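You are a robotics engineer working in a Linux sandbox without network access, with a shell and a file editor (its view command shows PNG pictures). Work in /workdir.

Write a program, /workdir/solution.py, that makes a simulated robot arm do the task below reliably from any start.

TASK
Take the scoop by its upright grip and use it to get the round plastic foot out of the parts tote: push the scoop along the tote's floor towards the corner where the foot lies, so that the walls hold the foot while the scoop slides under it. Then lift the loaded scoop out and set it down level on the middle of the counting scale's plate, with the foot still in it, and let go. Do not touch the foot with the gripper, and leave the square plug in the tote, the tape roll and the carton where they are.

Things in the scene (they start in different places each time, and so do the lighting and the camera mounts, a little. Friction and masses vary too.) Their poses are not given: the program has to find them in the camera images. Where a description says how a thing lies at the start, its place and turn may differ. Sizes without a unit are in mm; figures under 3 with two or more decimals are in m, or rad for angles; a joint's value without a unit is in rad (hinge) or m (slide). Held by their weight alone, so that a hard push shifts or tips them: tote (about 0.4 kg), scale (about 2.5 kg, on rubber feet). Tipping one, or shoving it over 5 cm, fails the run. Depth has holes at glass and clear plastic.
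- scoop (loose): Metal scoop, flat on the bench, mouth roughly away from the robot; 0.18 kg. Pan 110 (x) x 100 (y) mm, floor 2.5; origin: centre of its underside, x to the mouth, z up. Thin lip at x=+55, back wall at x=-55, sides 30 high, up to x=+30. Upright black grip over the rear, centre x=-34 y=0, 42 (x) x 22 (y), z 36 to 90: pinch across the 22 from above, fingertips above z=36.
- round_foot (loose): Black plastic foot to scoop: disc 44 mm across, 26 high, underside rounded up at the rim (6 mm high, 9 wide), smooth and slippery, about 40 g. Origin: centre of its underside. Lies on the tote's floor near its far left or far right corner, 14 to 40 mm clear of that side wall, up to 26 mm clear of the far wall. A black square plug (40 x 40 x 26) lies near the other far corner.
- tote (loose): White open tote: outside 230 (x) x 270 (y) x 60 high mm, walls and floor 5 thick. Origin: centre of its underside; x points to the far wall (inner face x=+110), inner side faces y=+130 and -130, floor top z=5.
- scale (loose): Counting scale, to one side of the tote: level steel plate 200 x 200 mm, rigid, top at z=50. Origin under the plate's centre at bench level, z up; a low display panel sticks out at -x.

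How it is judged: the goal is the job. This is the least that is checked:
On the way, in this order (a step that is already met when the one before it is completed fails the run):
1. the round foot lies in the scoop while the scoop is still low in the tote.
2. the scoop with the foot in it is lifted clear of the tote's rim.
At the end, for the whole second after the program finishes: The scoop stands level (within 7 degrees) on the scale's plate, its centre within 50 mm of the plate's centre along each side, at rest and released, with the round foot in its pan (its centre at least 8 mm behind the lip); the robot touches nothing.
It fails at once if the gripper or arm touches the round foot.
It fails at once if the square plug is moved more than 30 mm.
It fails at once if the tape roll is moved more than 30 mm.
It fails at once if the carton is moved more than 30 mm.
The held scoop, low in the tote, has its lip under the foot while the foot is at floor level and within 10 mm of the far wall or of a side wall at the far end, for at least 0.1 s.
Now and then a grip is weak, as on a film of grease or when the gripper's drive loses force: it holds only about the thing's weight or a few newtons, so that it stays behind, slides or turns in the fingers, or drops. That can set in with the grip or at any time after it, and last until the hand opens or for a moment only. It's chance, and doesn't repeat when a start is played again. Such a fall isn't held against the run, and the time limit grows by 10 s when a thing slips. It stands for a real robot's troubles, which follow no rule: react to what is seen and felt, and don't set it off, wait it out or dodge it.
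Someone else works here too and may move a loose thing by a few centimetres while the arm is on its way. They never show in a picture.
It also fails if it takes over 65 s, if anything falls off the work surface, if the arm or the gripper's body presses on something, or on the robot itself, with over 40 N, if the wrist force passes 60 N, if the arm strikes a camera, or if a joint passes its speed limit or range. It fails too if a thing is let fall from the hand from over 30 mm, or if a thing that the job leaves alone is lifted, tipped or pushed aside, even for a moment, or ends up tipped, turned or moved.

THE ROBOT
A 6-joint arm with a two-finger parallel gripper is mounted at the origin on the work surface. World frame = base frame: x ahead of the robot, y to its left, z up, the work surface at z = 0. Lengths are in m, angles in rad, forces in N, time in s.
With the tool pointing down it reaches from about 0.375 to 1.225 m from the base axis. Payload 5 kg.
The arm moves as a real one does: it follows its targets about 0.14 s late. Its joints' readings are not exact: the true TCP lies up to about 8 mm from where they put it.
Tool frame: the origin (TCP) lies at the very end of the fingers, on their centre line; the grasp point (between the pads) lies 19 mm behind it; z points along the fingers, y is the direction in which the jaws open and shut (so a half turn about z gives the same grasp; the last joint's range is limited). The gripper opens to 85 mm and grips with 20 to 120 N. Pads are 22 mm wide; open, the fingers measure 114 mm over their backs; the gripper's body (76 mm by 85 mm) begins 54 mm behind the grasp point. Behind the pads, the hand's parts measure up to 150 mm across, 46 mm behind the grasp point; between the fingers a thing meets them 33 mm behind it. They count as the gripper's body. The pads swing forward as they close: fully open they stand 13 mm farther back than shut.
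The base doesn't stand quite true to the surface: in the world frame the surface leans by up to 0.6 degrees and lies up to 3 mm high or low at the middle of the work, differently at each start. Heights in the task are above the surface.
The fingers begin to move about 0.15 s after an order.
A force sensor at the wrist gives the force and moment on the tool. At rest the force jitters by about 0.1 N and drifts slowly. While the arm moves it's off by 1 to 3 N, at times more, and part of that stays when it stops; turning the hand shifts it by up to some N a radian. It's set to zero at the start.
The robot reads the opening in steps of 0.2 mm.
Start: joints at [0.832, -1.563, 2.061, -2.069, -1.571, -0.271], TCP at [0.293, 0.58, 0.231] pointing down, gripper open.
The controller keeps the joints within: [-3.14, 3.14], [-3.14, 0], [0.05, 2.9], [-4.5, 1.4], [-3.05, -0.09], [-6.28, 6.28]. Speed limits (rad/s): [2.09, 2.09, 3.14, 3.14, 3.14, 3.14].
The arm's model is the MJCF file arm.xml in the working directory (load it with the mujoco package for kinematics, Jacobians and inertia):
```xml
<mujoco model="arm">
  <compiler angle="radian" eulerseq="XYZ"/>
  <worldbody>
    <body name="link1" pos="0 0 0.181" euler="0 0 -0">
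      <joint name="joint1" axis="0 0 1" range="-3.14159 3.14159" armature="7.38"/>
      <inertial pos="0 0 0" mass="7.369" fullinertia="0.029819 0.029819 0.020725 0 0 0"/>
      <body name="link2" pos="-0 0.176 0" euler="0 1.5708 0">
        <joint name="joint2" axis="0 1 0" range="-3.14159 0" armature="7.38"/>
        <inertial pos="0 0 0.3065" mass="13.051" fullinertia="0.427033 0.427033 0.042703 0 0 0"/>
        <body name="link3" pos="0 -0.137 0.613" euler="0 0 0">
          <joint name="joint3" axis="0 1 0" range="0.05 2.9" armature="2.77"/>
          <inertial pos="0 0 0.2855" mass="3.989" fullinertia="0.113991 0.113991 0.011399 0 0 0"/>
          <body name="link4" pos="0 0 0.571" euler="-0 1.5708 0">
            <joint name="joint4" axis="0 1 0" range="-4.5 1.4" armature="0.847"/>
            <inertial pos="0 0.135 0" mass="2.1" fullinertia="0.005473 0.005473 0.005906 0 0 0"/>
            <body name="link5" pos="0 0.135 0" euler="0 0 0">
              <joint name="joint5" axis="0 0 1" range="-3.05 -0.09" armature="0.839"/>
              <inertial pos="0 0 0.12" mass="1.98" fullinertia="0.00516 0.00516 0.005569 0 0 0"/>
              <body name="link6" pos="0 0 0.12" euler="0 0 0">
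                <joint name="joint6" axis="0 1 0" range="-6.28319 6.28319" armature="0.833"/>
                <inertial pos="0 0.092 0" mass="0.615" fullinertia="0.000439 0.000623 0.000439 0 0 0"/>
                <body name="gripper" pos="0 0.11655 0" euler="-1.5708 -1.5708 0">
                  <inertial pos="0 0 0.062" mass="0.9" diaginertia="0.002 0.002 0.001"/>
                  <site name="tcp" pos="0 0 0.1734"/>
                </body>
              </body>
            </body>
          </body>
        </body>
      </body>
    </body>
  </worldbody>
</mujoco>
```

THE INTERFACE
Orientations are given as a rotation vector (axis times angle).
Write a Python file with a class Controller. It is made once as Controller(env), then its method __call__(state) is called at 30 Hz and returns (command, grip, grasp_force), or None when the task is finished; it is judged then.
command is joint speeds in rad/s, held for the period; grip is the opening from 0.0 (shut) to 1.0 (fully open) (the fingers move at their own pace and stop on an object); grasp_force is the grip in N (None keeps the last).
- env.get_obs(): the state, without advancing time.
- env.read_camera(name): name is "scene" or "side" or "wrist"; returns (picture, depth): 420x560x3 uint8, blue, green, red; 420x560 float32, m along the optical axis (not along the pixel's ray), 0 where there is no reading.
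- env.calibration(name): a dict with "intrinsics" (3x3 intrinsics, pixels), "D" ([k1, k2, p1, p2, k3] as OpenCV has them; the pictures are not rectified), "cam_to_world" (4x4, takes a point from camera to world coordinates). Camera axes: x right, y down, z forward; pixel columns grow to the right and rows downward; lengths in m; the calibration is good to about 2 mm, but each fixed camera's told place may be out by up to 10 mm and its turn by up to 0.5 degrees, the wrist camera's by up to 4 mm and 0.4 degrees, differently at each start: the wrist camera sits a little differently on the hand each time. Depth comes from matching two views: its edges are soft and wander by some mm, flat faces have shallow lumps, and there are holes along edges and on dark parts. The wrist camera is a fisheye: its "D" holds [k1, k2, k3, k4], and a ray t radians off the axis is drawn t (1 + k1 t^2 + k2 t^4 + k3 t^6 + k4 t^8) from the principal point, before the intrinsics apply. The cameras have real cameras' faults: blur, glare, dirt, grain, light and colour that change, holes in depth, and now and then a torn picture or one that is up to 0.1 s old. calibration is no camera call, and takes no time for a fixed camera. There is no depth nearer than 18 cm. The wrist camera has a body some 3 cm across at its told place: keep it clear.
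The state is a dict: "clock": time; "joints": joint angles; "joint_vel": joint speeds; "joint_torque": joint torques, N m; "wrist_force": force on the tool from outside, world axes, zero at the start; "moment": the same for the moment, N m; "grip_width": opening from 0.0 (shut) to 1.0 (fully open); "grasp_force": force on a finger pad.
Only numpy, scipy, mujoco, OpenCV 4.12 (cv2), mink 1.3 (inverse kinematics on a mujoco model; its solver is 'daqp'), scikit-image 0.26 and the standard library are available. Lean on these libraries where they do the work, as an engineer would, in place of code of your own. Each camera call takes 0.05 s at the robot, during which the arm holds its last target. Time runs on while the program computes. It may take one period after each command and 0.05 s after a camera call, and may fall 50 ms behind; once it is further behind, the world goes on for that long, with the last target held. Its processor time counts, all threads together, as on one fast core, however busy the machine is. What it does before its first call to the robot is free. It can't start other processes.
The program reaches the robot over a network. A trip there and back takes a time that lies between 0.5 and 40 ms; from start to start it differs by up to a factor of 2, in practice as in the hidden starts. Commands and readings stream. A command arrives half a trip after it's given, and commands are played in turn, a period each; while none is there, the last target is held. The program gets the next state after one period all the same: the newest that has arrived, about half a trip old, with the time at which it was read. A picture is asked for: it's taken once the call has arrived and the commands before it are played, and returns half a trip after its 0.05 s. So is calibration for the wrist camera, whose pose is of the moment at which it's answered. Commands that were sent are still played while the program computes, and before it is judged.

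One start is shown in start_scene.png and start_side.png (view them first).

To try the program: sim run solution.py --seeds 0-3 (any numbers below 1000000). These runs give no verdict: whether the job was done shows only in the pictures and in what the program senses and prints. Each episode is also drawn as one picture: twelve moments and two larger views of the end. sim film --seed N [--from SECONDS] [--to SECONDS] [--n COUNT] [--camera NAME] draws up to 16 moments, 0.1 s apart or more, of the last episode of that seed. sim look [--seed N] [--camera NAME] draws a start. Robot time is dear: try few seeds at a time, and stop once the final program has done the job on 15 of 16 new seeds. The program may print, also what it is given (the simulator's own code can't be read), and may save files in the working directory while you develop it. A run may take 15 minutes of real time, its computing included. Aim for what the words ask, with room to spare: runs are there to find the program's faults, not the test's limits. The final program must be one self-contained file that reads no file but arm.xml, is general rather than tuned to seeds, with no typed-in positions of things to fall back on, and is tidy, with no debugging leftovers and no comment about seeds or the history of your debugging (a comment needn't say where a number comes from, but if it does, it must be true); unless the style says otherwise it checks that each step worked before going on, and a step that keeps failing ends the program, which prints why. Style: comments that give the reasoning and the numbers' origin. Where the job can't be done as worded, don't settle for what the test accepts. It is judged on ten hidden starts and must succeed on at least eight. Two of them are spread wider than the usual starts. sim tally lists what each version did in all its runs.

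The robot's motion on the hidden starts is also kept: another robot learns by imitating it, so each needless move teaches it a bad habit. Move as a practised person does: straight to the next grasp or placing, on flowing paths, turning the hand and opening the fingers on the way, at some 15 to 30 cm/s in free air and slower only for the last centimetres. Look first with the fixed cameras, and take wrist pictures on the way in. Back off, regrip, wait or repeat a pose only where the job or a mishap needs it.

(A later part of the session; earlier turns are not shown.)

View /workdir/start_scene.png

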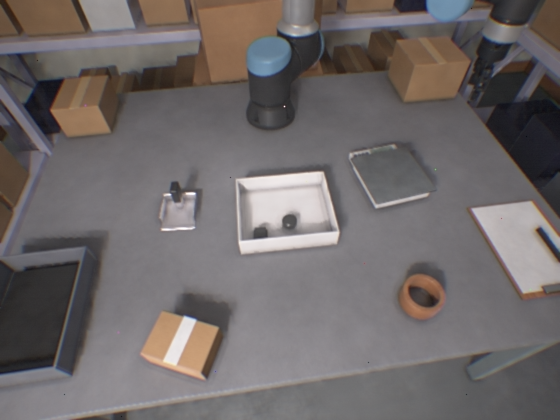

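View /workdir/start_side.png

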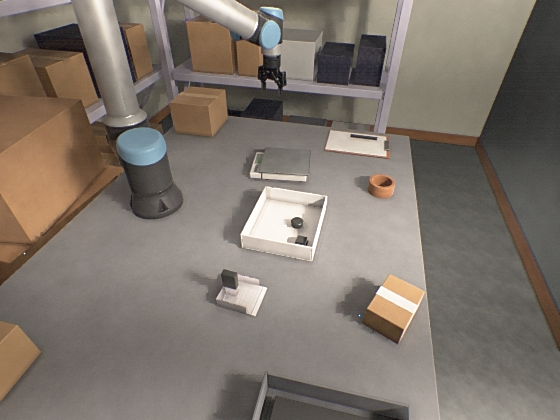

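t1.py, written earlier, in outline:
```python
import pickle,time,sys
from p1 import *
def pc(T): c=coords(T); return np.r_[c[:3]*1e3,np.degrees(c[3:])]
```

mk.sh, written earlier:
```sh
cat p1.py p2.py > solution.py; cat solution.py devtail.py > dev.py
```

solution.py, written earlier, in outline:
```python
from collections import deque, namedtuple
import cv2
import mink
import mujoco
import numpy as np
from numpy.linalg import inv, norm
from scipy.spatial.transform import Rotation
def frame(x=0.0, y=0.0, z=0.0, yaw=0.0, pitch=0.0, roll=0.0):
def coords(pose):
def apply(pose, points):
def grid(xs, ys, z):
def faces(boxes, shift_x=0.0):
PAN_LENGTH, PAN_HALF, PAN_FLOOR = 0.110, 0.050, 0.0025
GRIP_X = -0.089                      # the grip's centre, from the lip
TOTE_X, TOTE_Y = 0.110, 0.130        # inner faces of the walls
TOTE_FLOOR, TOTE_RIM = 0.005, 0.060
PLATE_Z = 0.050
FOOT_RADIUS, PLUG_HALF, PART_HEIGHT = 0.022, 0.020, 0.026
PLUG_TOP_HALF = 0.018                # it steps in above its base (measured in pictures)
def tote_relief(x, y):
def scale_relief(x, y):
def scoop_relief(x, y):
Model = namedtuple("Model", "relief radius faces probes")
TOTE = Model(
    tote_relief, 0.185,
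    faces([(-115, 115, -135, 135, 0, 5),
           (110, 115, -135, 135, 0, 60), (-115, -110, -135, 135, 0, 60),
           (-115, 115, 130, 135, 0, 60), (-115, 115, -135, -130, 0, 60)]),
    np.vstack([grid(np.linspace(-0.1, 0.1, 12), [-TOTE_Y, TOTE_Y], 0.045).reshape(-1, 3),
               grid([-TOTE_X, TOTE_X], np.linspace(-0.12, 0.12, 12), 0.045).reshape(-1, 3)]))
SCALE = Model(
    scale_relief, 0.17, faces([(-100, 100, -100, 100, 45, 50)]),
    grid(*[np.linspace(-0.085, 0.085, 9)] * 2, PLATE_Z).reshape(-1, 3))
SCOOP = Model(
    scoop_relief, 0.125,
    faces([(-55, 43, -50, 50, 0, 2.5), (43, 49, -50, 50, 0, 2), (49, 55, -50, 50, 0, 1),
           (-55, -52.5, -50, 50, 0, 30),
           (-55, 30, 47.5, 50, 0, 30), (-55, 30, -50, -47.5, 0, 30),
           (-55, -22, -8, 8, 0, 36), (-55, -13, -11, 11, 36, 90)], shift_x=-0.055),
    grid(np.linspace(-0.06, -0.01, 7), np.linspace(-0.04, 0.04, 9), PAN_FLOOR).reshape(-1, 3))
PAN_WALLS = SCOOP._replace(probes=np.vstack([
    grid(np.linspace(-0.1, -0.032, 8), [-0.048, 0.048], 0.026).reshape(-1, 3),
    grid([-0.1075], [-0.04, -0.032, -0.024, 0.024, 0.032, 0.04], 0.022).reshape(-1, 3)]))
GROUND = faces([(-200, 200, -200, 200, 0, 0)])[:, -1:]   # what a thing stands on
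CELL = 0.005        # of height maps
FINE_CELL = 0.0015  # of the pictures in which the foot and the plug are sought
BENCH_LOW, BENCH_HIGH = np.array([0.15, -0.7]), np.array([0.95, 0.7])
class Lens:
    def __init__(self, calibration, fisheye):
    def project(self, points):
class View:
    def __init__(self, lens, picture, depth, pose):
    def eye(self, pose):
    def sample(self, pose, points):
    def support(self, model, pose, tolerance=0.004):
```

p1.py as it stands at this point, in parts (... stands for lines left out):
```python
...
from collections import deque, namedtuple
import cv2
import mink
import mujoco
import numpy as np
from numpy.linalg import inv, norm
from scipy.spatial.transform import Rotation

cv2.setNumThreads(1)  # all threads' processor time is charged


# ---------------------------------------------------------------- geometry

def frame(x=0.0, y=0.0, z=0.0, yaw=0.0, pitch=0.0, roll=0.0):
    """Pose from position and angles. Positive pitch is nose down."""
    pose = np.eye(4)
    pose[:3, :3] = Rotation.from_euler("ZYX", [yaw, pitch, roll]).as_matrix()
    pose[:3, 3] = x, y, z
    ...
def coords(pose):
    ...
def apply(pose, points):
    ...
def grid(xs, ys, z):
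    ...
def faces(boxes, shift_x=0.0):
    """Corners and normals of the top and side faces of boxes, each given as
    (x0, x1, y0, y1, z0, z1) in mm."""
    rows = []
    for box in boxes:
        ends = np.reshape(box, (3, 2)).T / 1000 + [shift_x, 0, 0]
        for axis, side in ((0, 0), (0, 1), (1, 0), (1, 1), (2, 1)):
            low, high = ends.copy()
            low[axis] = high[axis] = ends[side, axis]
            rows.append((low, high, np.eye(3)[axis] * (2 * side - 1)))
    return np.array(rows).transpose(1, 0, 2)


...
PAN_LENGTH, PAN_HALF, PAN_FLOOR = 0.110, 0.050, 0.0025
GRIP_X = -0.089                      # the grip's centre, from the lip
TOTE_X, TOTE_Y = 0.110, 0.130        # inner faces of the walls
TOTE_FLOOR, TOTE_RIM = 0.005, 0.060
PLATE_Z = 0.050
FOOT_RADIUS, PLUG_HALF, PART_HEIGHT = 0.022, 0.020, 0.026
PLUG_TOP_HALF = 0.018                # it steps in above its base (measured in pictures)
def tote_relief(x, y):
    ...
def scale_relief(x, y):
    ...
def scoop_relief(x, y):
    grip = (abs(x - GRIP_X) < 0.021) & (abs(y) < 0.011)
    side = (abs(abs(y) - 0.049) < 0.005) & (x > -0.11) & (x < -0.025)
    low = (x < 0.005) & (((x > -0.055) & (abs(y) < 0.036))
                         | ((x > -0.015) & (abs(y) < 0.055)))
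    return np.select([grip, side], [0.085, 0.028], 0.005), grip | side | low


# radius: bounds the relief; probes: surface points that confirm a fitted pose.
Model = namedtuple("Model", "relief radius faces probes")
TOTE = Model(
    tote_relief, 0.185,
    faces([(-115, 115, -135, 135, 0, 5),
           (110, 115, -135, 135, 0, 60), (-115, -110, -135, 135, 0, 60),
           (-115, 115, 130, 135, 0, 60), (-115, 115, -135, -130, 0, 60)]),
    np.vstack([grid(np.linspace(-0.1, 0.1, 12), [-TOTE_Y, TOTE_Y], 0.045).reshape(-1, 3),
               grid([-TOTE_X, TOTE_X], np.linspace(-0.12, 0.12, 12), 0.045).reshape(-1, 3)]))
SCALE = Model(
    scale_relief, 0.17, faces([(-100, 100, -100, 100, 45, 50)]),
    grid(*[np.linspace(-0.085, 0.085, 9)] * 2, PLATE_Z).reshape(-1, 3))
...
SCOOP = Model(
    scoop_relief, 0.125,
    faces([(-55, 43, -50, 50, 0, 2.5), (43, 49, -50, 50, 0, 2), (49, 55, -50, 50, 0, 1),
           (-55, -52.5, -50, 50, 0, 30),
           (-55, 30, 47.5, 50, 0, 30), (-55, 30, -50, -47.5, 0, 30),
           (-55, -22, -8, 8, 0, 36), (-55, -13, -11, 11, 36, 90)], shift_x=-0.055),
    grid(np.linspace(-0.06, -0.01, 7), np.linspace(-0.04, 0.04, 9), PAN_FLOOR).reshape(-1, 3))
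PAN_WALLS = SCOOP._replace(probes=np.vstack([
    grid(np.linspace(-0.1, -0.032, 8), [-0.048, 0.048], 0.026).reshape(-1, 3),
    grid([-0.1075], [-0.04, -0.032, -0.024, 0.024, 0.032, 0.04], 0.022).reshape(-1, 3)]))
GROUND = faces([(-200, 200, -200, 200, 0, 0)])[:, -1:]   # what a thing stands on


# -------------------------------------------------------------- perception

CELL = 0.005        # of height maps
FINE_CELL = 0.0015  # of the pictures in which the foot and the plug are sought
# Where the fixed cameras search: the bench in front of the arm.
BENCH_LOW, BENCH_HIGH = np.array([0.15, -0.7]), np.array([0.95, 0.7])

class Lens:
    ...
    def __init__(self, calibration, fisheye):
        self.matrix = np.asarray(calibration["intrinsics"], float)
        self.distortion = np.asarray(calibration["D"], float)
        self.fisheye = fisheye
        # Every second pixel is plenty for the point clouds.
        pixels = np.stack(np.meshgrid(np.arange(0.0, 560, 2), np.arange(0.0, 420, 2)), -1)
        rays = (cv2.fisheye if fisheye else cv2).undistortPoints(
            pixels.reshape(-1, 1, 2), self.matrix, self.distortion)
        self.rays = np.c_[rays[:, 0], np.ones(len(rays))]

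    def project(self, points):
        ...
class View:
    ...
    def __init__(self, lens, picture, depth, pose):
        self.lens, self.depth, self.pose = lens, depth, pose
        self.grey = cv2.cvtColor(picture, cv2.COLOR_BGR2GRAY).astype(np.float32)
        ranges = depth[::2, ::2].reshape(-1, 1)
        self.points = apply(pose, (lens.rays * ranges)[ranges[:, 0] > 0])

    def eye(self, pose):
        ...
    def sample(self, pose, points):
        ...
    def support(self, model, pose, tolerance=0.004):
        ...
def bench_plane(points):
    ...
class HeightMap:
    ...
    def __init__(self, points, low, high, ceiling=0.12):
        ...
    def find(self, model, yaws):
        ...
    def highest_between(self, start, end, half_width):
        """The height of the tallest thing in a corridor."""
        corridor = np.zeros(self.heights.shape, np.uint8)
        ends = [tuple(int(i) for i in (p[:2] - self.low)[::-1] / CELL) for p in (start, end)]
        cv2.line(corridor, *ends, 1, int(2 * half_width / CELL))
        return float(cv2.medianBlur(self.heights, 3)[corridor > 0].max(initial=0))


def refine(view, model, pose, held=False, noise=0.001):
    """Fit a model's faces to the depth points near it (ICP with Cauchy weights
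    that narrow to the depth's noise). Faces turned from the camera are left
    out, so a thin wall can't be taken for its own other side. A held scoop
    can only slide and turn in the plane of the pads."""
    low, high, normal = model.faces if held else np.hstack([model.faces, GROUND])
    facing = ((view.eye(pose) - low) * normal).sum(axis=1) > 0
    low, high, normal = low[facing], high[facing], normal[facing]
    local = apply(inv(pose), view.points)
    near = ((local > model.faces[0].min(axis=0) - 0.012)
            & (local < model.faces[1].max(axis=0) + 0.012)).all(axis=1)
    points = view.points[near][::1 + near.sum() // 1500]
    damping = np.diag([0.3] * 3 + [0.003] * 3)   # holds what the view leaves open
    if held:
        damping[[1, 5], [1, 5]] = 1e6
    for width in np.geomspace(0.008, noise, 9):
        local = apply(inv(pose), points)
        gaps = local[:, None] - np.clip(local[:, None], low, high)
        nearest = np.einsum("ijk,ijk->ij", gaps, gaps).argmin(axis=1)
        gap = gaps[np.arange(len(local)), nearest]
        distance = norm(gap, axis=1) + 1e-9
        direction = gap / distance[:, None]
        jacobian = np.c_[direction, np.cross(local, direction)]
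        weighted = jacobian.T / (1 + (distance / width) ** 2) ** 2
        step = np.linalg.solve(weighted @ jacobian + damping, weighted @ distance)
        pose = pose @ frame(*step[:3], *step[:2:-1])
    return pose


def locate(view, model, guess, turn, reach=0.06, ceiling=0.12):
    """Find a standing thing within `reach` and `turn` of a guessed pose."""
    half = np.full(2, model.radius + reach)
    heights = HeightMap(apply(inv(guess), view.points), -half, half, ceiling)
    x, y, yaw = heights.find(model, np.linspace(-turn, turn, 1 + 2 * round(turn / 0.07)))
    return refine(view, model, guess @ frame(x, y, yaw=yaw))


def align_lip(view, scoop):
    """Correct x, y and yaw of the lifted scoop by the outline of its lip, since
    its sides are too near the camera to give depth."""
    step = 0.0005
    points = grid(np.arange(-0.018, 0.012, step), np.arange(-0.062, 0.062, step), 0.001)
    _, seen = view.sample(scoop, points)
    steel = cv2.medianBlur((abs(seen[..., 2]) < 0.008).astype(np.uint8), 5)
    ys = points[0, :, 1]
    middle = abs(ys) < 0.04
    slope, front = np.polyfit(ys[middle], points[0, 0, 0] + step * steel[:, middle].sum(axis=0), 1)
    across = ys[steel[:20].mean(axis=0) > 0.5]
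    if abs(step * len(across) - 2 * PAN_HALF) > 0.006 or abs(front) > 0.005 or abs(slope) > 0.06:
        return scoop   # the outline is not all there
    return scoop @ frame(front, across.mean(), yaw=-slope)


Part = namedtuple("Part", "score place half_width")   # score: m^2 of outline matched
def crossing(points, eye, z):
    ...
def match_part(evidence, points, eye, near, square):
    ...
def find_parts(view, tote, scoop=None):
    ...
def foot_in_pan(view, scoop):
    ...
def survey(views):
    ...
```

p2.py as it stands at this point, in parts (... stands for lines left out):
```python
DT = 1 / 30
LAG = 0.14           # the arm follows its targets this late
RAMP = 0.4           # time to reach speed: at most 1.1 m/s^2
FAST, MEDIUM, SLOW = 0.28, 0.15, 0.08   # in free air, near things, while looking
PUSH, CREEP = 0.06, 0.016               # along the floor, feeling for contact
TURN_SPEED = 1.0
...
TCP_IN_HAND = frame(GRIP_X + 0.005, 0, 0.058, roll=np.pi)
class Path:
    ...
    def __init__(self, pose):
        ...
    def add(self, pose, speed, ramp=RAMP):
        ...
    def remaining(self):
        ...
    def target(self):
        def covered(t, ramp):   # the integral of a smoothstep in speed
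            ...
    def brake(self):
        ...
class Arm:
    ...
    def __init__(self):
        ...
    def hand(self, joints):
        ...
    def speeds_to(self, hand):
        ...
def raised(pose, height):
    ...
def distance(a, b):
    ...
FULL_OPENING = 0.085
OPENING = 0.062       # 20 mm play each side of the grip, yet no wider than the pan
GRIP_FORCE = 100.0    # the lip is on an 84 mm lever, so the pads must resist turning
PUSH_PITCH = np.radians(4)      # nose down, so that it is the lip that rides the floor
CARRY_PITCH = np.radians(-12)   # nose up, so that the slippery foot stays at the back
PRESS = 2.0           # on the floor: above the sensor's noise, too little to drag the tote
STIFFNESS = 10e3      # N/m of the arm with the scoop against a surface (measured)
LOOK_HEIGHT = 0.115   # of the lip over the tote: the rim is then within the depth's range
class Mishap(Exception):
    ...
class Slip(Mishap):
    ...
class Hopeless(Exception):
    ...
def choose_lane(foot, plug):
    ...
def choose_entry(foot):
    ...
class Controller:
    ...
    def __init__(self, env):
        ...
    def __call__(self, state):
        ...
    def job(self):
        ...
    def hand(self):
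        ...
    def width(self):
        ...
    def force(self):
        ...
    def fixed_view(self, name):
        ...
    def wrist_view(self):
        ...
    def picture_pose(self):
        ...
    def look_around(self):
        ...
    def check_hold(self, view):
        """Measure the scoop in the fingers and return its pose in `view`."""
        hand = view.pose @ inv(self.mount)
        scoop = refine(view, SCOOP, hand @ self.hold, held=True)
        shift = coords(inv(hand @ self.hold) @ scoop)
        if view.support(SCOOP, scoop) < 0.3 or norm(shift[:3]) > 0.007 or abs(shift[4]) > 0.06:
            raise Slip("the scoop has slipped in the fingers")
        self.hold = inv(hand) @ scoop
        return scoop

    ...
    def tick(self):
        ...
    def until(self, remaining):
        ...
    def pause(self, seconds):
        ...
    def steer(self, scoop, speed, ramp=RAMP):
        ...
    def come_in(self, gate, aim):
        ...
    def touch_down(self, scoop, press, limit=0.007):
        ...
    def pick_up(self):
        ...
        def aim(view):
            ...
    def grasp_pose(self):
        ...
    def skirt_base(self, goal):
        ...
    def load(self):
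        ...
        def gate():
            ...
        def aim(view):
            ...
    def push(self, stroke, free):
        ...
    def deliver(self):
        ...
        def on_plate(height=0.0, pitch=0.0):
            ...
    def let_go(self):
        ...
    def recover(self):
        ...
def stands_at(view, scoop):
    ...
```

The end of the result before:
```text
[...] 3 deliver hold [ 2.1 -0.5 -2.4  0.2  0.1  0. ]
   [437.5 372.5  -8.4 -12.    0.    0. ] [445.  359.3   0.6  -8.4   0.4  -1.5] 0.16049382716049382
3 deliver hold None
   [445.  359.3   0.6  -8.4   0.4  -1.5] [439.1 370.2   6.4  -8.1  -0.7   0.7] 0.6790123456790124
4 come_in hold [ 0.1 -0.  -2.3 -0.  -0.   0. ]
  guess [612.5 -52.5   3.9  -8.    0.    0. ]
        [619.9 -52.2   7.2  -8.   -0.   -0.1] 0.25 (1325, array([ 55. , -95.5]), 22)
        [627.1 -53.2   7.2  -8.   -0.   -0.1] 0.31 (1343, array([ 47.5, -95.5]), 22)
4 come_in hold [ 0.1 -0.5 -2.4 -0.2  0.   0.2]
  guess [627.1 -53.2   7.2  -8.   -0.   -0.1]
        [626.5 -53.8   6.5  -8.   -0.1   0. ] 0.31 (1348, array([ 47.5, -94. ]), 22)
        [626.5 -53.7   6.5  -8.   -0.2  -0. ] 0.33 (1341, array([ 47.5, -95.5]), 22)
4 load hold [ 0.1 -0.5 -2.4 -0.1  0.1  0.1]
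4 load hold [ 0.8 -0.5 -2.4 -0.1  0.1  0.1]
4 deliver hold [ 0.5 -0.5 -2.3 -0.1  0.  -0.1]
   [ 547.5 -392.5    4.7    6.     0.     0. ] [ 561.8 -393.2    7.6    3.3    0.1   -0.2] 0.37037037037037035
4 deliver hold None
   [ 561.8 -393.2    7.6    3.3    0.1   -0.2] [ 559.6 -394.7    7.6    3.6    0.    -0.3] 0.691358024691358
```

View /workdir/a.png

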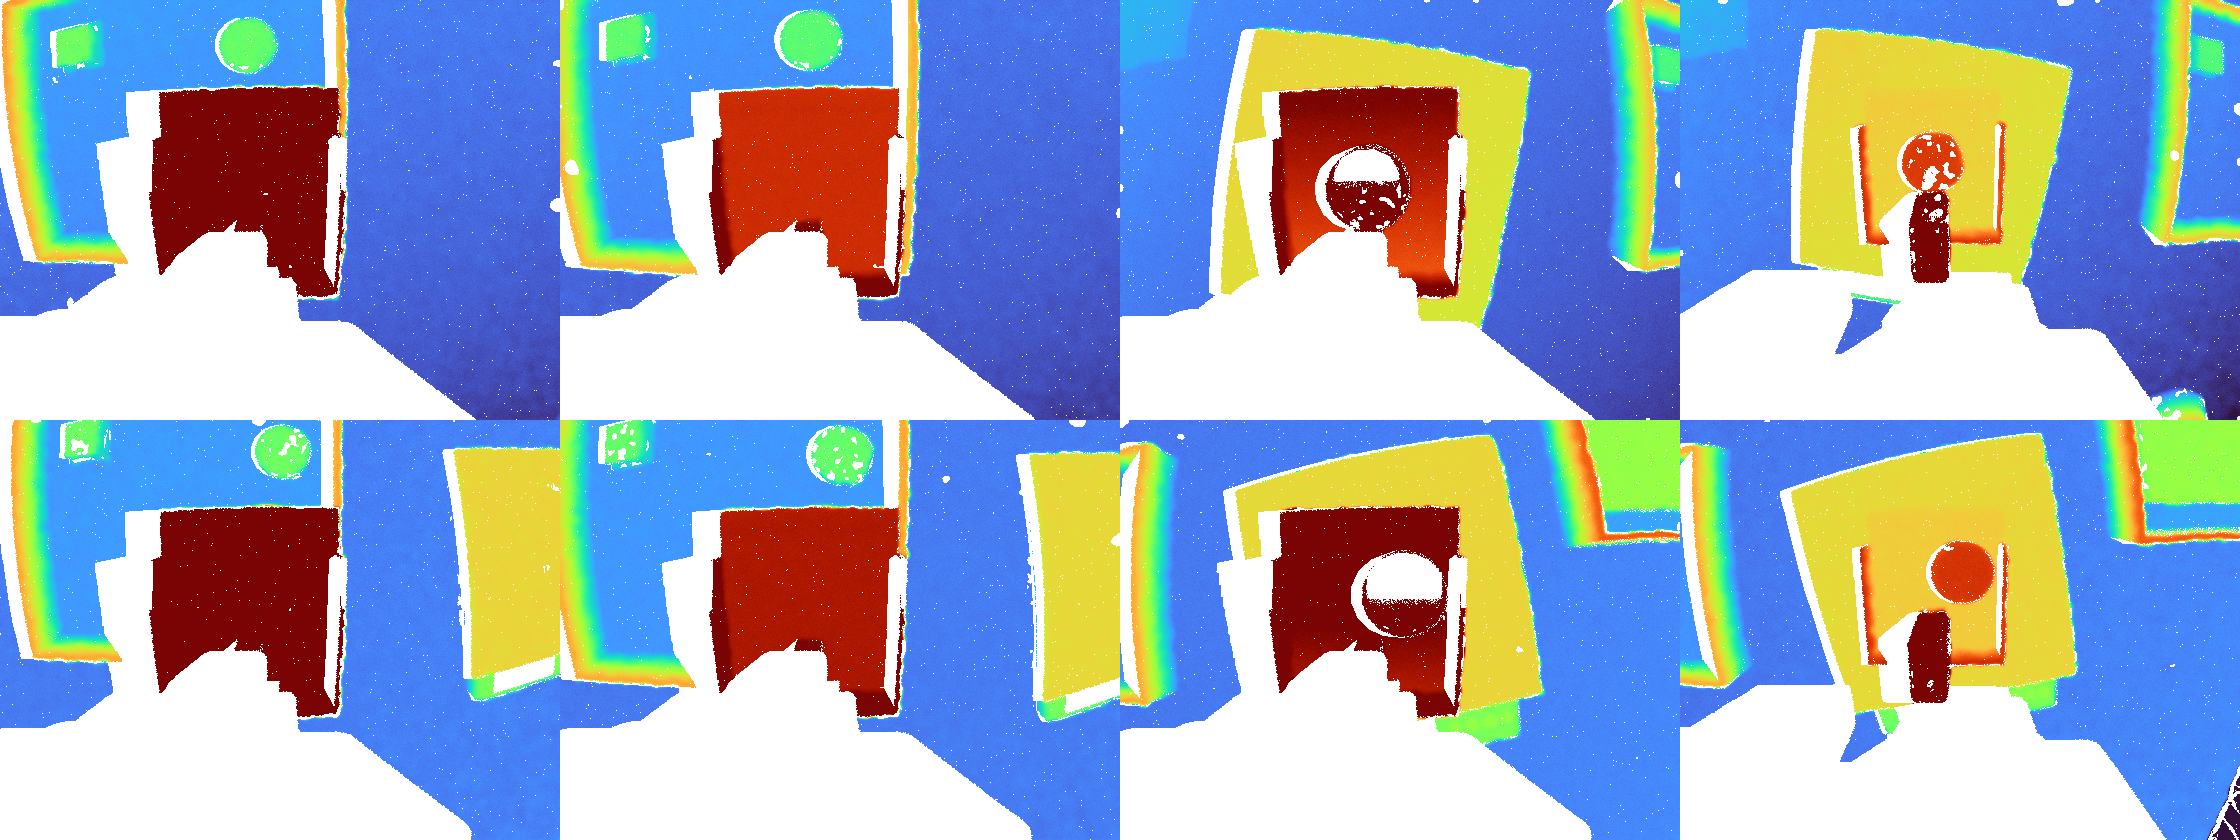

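```bash
cd /workdir; cat > t7.py <<'E'
import pickle,sys
from solution import *
o=[]
for s,i in((3,3),(3,4),(4,4)):
    d=pickle.load(open(f'data/r{s}.pkl','rb')); L=Lens(d['cal'],True); p=d['pics'][i]; T=d['pics'][5]['tote']
    v=View(L,p['im'],p['dep'],p['pose']); P=apply(inv(T),v.points)*1e3
    for ax,sel,w in((0,abs(P[:,1])<120,110),(1,abs(P[:,0])<100,130)):
        im=np.full((400,1500,3),255,'u1'); f=lambda x,z:(int(750+x*5),int(360-z*5))
        for sg in(-1,1): cv2.rectangle(im,f(sg*w,0),f(sg*(w+5),60),(0,0,255))
        cv2.rectangle(im,f(-w,0),f(w,5),(0,0,255))
        for q in P[sel]: cv2.circle(im,f(q[ax],q[2]),0,(0,0,0))
        o.append(im)
cv2.imwrite('a.png',np.vstack(o[:5]))
E
python t7.py
```

View /workdir/a.png

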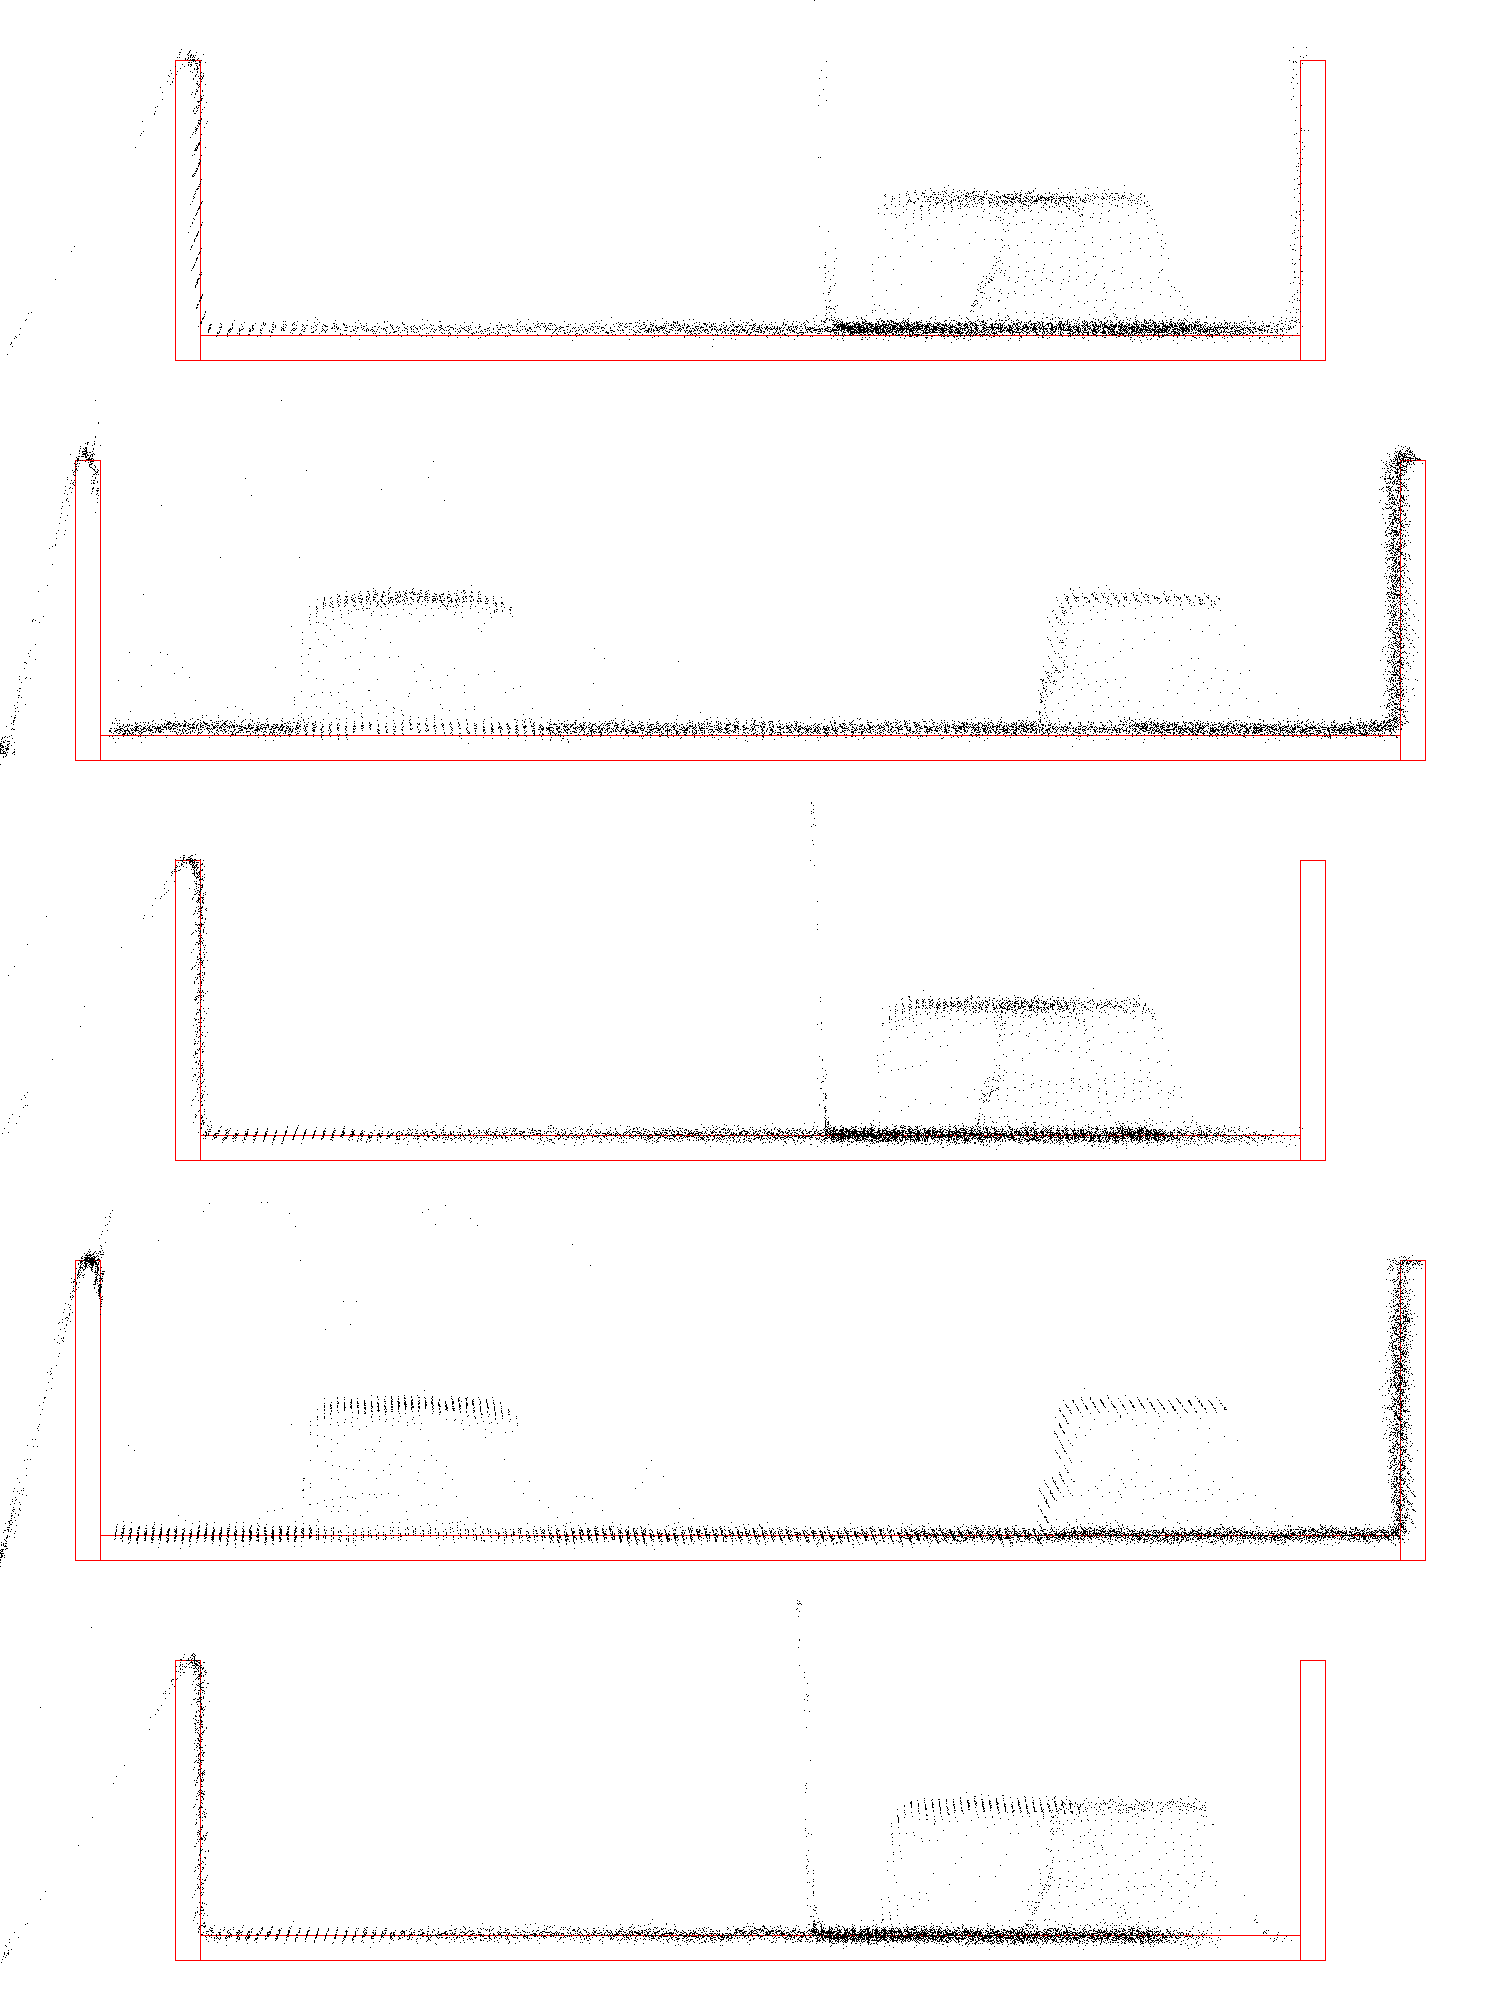

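```bash
cd /workdir; python - <<'E'
s=open('p1.py').read()
s=s.replace('''        self.rays = np.c_[rays[:, 0], np.ones(len(rays))]
''','''        self.rays = np.c_[rays[:, 0], np.ones(len(rays))].reshape(*pixels.shape[:2], 3)
''')
s=s.replace('''        ranges = depth[::2, ::2].reshape(-1, 1)
        self.points = apply(pose, (lens.rays * ranges)[ranges[:, 0] > 0])
''','''        valid = depth[::2, ::2] > 0
        self.cloud = apply(pose, lens.rays * np.where(valid, depth[::2, ::2], np.nan)[..., None])
        self.cloud = np.pad(self.cloud, ((2, 2), (2, 2), (0, 0)), constant_values=np.nan)
        self.pixels = np.argwhere(valid) + 2
        self.points = self.cloud[2:-2, 2:-2][valid]

    def normals(self, chosen):
        """Surface normals at some of the points; NaN next to holes."""
        row, col = self.pixels[chosen].T
        normals = np.cross(self.cloud[row + 2, col] - self.cloud[row - 2, col],
                           self.cloud[row, col + 2] - self.cloud[row, col - 2])
        return normals / norm(normals, axis=1, keepdims=True)
''')
a=s.index('def refine('); b=s.index('def align_lip')
s=s[:a]+'''def refine(view, model, pose, held=False, noise=0.001):
    """Fit a model's faces to the depth points near it (ICP, with weights that
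    narrow to the depth's noise). Faces turned from the camera are left out, so
    a thin wall can't be taken for its own other side, and a face at right
    angles to a point's normal counts as 20 mm farther off, so a floor can't be
    taken for a wall. A held scoop only slides and turns in the pads' plane."""
    low, high, normal = model.faces if held else np.hstack([model.faces, GROUND])
    facing = ((view.eye(pose) - low) * normal).sum(axis=1) > 0
    low, high, normal = low[facing], high[facing], normal[facing]
    local = apply(inv(pose), view.points)
    near = np.flatnonzero(((local > model.faces[0].min(axis=0) - 0.018)
                           & (local < model.faces[1].max(axis=0) + 0.018)).all(axis=1))
    near = near[::1 + len(near) // 1500]
    points = view.points[near]
    agreement = np.nan_to_num(view.normals(near) @ pose[:3, :3] @ normal.T, nan=0.8)
    penalty = (0.02 * (1 - agreement)) ** 2
    damping = np.diag([0.3] * 3 + [0.003] * 3)   # holds what the view leaves open
    if held:
        damping[[1, 5], [1, 5]] = 1e6
    for width in np.geomspace(0.015, noise, 12):
        local = apply(inv(pose), points)
        gaps = local[:, None] - np.clip(local[:, None], low, high)
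        nearest = (np.einsum("ijk,ijk->ij", gaps, gaps) + penalty).argmin(axis=1)
        pairs = np.arange(len(local)), nearest
        distance = norm(gaps[pairs], axis=1) + 1e-9
        direction = gaps[pairs] / distance[:, None]
        jacobian = np.c_[direction, np.cross(local, direction)]
        weighted = jacobian.T / (1 + (distance / width) ** 2 + penalty[pairs] / 0.008 ** 2) ** 2
        step = np.linalg.solve(weighted @ jacobian + damping, weighted @ distance)
        pose = pose @ frame(*step[:3], *step[:2:-1])
    return pose


def locate(view, model, guess, turn, reach=0.06, ceiling=0.12):
    """Find a standing thing within `reach` and `turn` of a guessed pose."""
    half = np.full(2, model.radius + reach)
    local = apply(inv(guess), view.points)
    # The fixed cameras' heights can be 15 mm off: start from the ground as seen here.
    ground = local[(abs(local) < [*(half - reach + 0.02), 0.025]).all(axis=1), 2]
    z = np.median(ground) if len(ground) else 0.0
    heights = HeightMap(local - [0, 0, z], -half, half, ceiling)
    x, y, yaw = heights.find(model, np.linspace(-turn, turn, 1 + 2 * round(turn / 0.07)))
    return refine(view, model, guess @ frame(x, y, z, yaw))


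'''+s[b:]
open('p1.py','w').write(s)
E
sh mk.sh; cat > t8.py <<'E'
import pickle,sys,time
from solution import *
from t1 import pc,pp
rng=np.random.default_rng(0)
for s in sys.argv[1:]:
    d=pickle.load(open(f'data/r{s}.pkl','rb')); L=Lens(d['cal'],True); P=d['pics']
    for i,m,g,kw in((0,SCOOP,P[2]['scoop'],dict(turn=.55)),(1,SCOOP,P[2]['scoop'],dict(turn=.55)),(3,TOTE,P[5]['tote'],dict(turn=.14,ceiling=.07)),(4,TOTE,P[5]['tote'],dict(turn=.14,ceiling=.07)),(-2,SCALE,P[-2]['scale'],dict(turn=.21,ceiling=.07)),(2,0,0,0),(5,0,0,0),(-2,0,0,0)):
        p=P[i]; v=View(L,p['im'],p['dep'],p['pose']); t=time.process_time()
        if not m:
            g=v.pose@inv(d['mount'])@p['hold']; R=np.array([pc(inv(g)@refine(v,SCOOP,g@frame(rng.uniform(-.01,.01),0,rng.uniform(-.01,.01),pitch=rng.uniform(-.1,.1)),True)) for _ in range(10)]); print(s,i,'held',np.median(R,0),np.ptp(R,axis=0)); continue
        R=np.array([pc(inv(g)@locate(v,m,g@frame(*rng.uniform(-1,1,4)*[.035,.035,.012,kw['turn']*.7]),**kw)) for _ in range(10)]); t1=time.process_time()
        Q=np.array([pc(inv(g)@refine(v,m,g@frame(*rng.uniform(-1,1,4)*[.01,.01,.005,.05]))) for _ in range(10)])
        print(s,i,np.median(R,0),np.ptp(R,axis=0),'| refine',np.ptp(Q,axis=0),round((t1-t)*100))
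E
OMP_NUM_THREADS=1 OPENBLAS_NUM_THREADS=1 python t8.py 3 4
```

```text
3 0 [-0.3  1.2 -0.4  0.   0.1  0. ] [0.1 0.4 0.1 0.4 0.1 0.1] | refine [0.2 0.4 0.2 0.6 0.1 0.3] 65
3 1 [-0.1  0.4 -0.2  0.3  0.1  0. ] [0.1 0.6 0.2 0.4 0.1 0.1] | refine [0.2 0.5 0.1 0.2 0.1 0.2] 63
3 3 [-0.  -0.7  6.2  0.3  0.  -0. ] [0.5 0.1 0.1 0.2 0.1 0.1] | refine [0.3 0.2 5.1 0.2 0.1 0.1] 36
3 4 [-0.3 -0.2  5.1 -0.1  0.1 -0.1] [0.3 0.2 0.1 0.2 0.1 0.1] | refine [0.4 0.2 5.1 0.2 0.1 0.1] 36
3 -2 [ 4.3 -4.2 14.2  3.6 -0.7  0.9] [3.6 1.2 0.1 1.3 0.  0. ] | refine [2.7 1.2 0.1 1.1 0.  0.1] 33
3 2 held [ 0.2 -0.  -2.  -0.  -0.   0.1] [3.  0.  0.2 0.1 0.2 0.1]
3 5 held [13.2  0.  -0.4  0.   0.4 -0. ] [22.3  0.   2.8  0.   1.9  0.2]
3 -2 held [ 0.3  0.  -0.1 -0.   0.   0. ] [9.3 0.  0.3 0.1 0.3 0.1]
4 0 [-0.5 -0.1 -0.2 -0.6  0.2 -0. ] [0.2 0.6 0.2 0.4 0.2 0.1] | refine [0.1 0.6 0.1 0.4 0.1 0.2] 60
4 1 [-0.1  0.1 -0.3 -0.1  0.2  0.1] [0.1 0.3 0.1 0.3 0.1 0.2] | refine [0.2 0.5 0.1 0.4 0.1 0.2] 64
4 3 [ 0.6  0.7  5.6  0.   0.2 -0.1] [0.3 0.2 5.1 0.2 0.1 0.1] | refine [0.4 0.2 5.1 0.2 0.1 0.1] 39
4 4 [ 0.1 -0.1  5.  -0.1  0.   0. ] [0.3 0.2 0.2 0.2 0.1 0.1] | refine [1.5 0.3 5.  0.3 1.9 0.1] 39
4 -2 [12.8 -2.4  2.9 -2.5  0.1 -0.3] [1.1 0.8 0.1 0.7 0.1 0.1] | refine [4.8 1.6 0.1 2.1 0.  0.1] 33
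4 2 held [ 0.2 -0.  -2.  -0.  -0.   0. ] [0.8 0.  0.1 0.  0.1 0.2]
4 5 held [14.1 -0.  -0.7 -0.   0.5  0.1] [19.5  0.1  2.   0.1  1.4  0.3]
4 -2 held [-0.3 -0.  -0.1 -0.   0.1  0. ] [3.  0.  0.2 0.  0.1 0.1]
```

```bash
cd /workdir; python - <<'E'
s=open('p1.py').read()
a=s.index('# radius: bounds'); b=s.index('# ------------------------------------------------------------'+'-- perception')
s=s[:a]+'''# radius bounds the relief; faces are fitted to the depth points within bounds
# (two corners); probes are surface points that confirm a fitted pose.
Model = namedtuple("Model", "relief radius faces bounds probes")
TOTE = Model(
    tote_relief, 0.185,
    faces([(-115, 115, -135, 135, 0, 5),
           (110, 115, -135, 135, 0, 60), (-115, -110, -135, 135, 0, 60),
           (-115, 115, 130, 135, 0, 60), (-115, 115, -135, -130, 0, 60)]),
    [(-0.125, -0.145, -0.012), (0.125, 0.145, 0.07)],
    np.vstack([grid(np.linspace(-0.1, 0.1, 12), [-TOTE_Y, TOTE_Y], 0.045).reshape(-1, 3),
               grid([-TOTE_X, TOTE_X], np.linspace(-0.12, 0.12, 12), 0.045).reshape(-1, 3)]))
SCALE = Model(
    scale_relief, 0.17, faces([(-100, 100, -100, 100, 45, 50)]),
    [(-0.115, -0.115, 0.038), (0.115, 0.115, 0.062)],
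    grid(*[np.linspace(-0.085, 0.085, 9)] * 2, PLATE_Z).reshape(-1, 3))

# The taper of the lip (two steps here) and the post under the grip are
# estimated from wrist pictures.
PAN_BOXES = [(-55, 43, -50, 50, 0, 2.5), (43, 49, -50, 50, 0, 2), (49, 55, -50, 50, 0, 1),
             (-55, -52.5, -50, 50, 0, 30), (-55, 30, 47.5, 50, 0, 30), (-55, 30, -50, -47.5, 0, 30)]
GRIP_BOXES = [(-55, -22, -8, 8, 0, 36), (-55, -13, -11, 11, 36, 90)]
GROUND_BOXES = [(55, 90, -90, 90, 0, 0), (-90, -55, -90, 90, 0, 0),
                (-55, 55, 50, 90, 0, 0), (-55, 55, -90, -50, 0, 0)]
SCOOP = Model(
    scoop_relief, 0.125, faces(PAN_BOXES + GRIP_BOXES + GROUND_BOXES, -PAN_LENGTH / 2),
    [(-0.125, -0.065, -0.012), (0.015, 0.065, 0.1)],
    grid(np.linspace(-0.06, -0.01, 7), np.linspace(-0.04, 0.04, 9), PAN_FLOOR).reshape(-1, 3))
# In the fingers only the inside of the pan is fitted: the grip is too near the
# camera for depth, and what lies around the pan is not part of it.
HELD_PAN = SCOOP._replace(faces=faces(PAN_BOXES, -PAN_LENGTH / 2),
                          bounds=[(-0.125, -0.05, -0.015), (-0.012, 0.05, 0.027)])
PAN_WALLS = SCOOP._replace(probes=np.vstack([
    grid(np.linspace(-0.1, -0.032, 8), [-0.048, 0.048], 0.026).reshape(-1, 3),
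    grid([-0.1075], [-0.04, -0.032, -0.024, 0.024, 0.032, 0.04], 0.022).reshape(-1, 3)]))


'''+s[b:]
s=s.replace('''            rows.append((low, high, np.eye(3)[axis] * (2 * side - 1)))''','''            if axis == 2 or high[2] > low[2]:
                rows.append((low, high, np.eye(3)[axis] * (2 * side - 1)))''')
s=s.replace("pose, held=False, noise","pose, noise").replace("model.faces if held else np.hstack([model.faces, GROUND])","model.faces").replace("    if held:\n","    if model is HELD_PAN:\n")
a=s.index('    near = np.flatnonzero(((local'); b=s.index('    points = view.points[near]')
s=s[:a]+'''    inside = ((local > model.bounds[0]) & (local < model.bounds[1])).all(axis=1)
    # Floors and walls are thinned separately, or the floors would crowd the walls out.
    groups = (np.flatnonzero(inside & group) for group in (local[:, 2] < 0.014, local[:, 2] >= 0.014))
    near = np.concatenate([group[::1 + len(group) // 700] for group in groups])
'''+s[b:]
open('p1.py','w').write(s)
s=open('p2.py').read()
s=s.replace("refine(view, SCOOP, hand @ self.hold, held=True)","refine(view, HELD_PAN, hand @ self.hold)")
open('p2.py','w').write(s)
s=open('t8.py').read().replace("refine(v,SCOOP,g@","refine(v,HELD_PAN,g@").replace(",True))","))")
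open('t8.py','w').write(s)
E
sh mk.sh; OMP_NUM_THREADS=1 OPENBLAS_NUM_THREADS=1 python t8.py 3 4
```

```text
3 0 [-0.4  1.3 -0.3  0.  -0.  -0. ] [0.1 0.2 0.1 0.2 0.1 0.2] | refine [0.2 0.3 0.1 0.3 0.2 0.1] 63
3 1 [-0.2  0.3 -0.3  0.3  0.1 -0. ] [0.2 0.2 0.2 0.2 0.2 0.1] | refine [0.1 0.4 0.1 0.3 0.1 0.1] 64
3 3 [ 0.1 -0.7  1.2  0.4 -0.  -0.1] [0.3 0.2 0.1 0.1 0.2 0.1] | refine [0.5 0.2 0.1 0.2 0.1 0.1] 33
3 4 [-0.2 -0.1  0.  -0.1  0.  -0. ] [0.4 0.2 0.1 0.1 0.1 0.1] | refine [0.2 0.2 0.1 0.2 0.1 0.1] 35
3 -2 [ 6.3 -4.2 14.3  4.1 -0.7  0.9] [6.5 1.1 0.1 0.5 0.1 0.1] | refine [9.1 7.1 9.2 2.8 2.7 3.1] 31
3 2 held [-0.1 -0.  -2.3 -0.   0.2  0.2] [0.6 0.  0.4 0.  0.4 0.2]
3 5 held [-0.2  0.  -0.1 -0.   0.2 -0.1] [0.4 0.  0.4 0.  0.4 0.1]
3 -2 held [-2.4  0.  -0.1 -0.   0.1 -0.1] [0.9 0.1 0.3 0.1 0.3 0.3]
4 0 [-0.5  0.1 -0.3 -0.5  0.1 -0.1] [0.1 0.6 0.1 0.3 0.1 0.1] | refine [0.1 0.3 0.2 0.3 0.1 0.2] 60
4 1 [-0.1  0.1 -0.3 -0.1  0.1 -0. ] [0.1 0.2 0.2 0.1 0.1 0.1] | refine [0.2 0.2 0.2 0.2 0.2 0.1] 61
4 3 [ 0.5  0.7  0.6 -0.1  0.1 -0.1] [0.3 0.2 0.2 0.1 0.2 0.1] | refine [0.2 0.1 0.1 0.1 0.2 0.1] 33
4 4 [ 0.1 -0.1 -0.1 -0.   0.   0. ] [0.1 0.1 0.1 0.1 0.2 0.1] | refine [0.4 0.3 0.2 0.3 0.2 0.1] 45
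4 -2 [13.2 -2.9  2.9 -2.6  0.  -0.3] [1.1 1.6 0.1 1.5 0.1 0.1] | refine [8.1 2.9 0.1 2.  0.1 0.1] 33
4 2 held [-0.1 -0.  -2.3 -0.   0.2  0.2] [0.3 0.  0.4 0.  0.3 0.2]
4 5 held [-0.3 -0.  -0.1 -0.   0.1 -0. ] [1.3 0.  0.5 0.  0.5 0.2]
4 -2 held [-0.8 -0.  -0.2  0.   0.2  0.1] [0.2 0.3 0.4 0.1 0.3 0.2]
```

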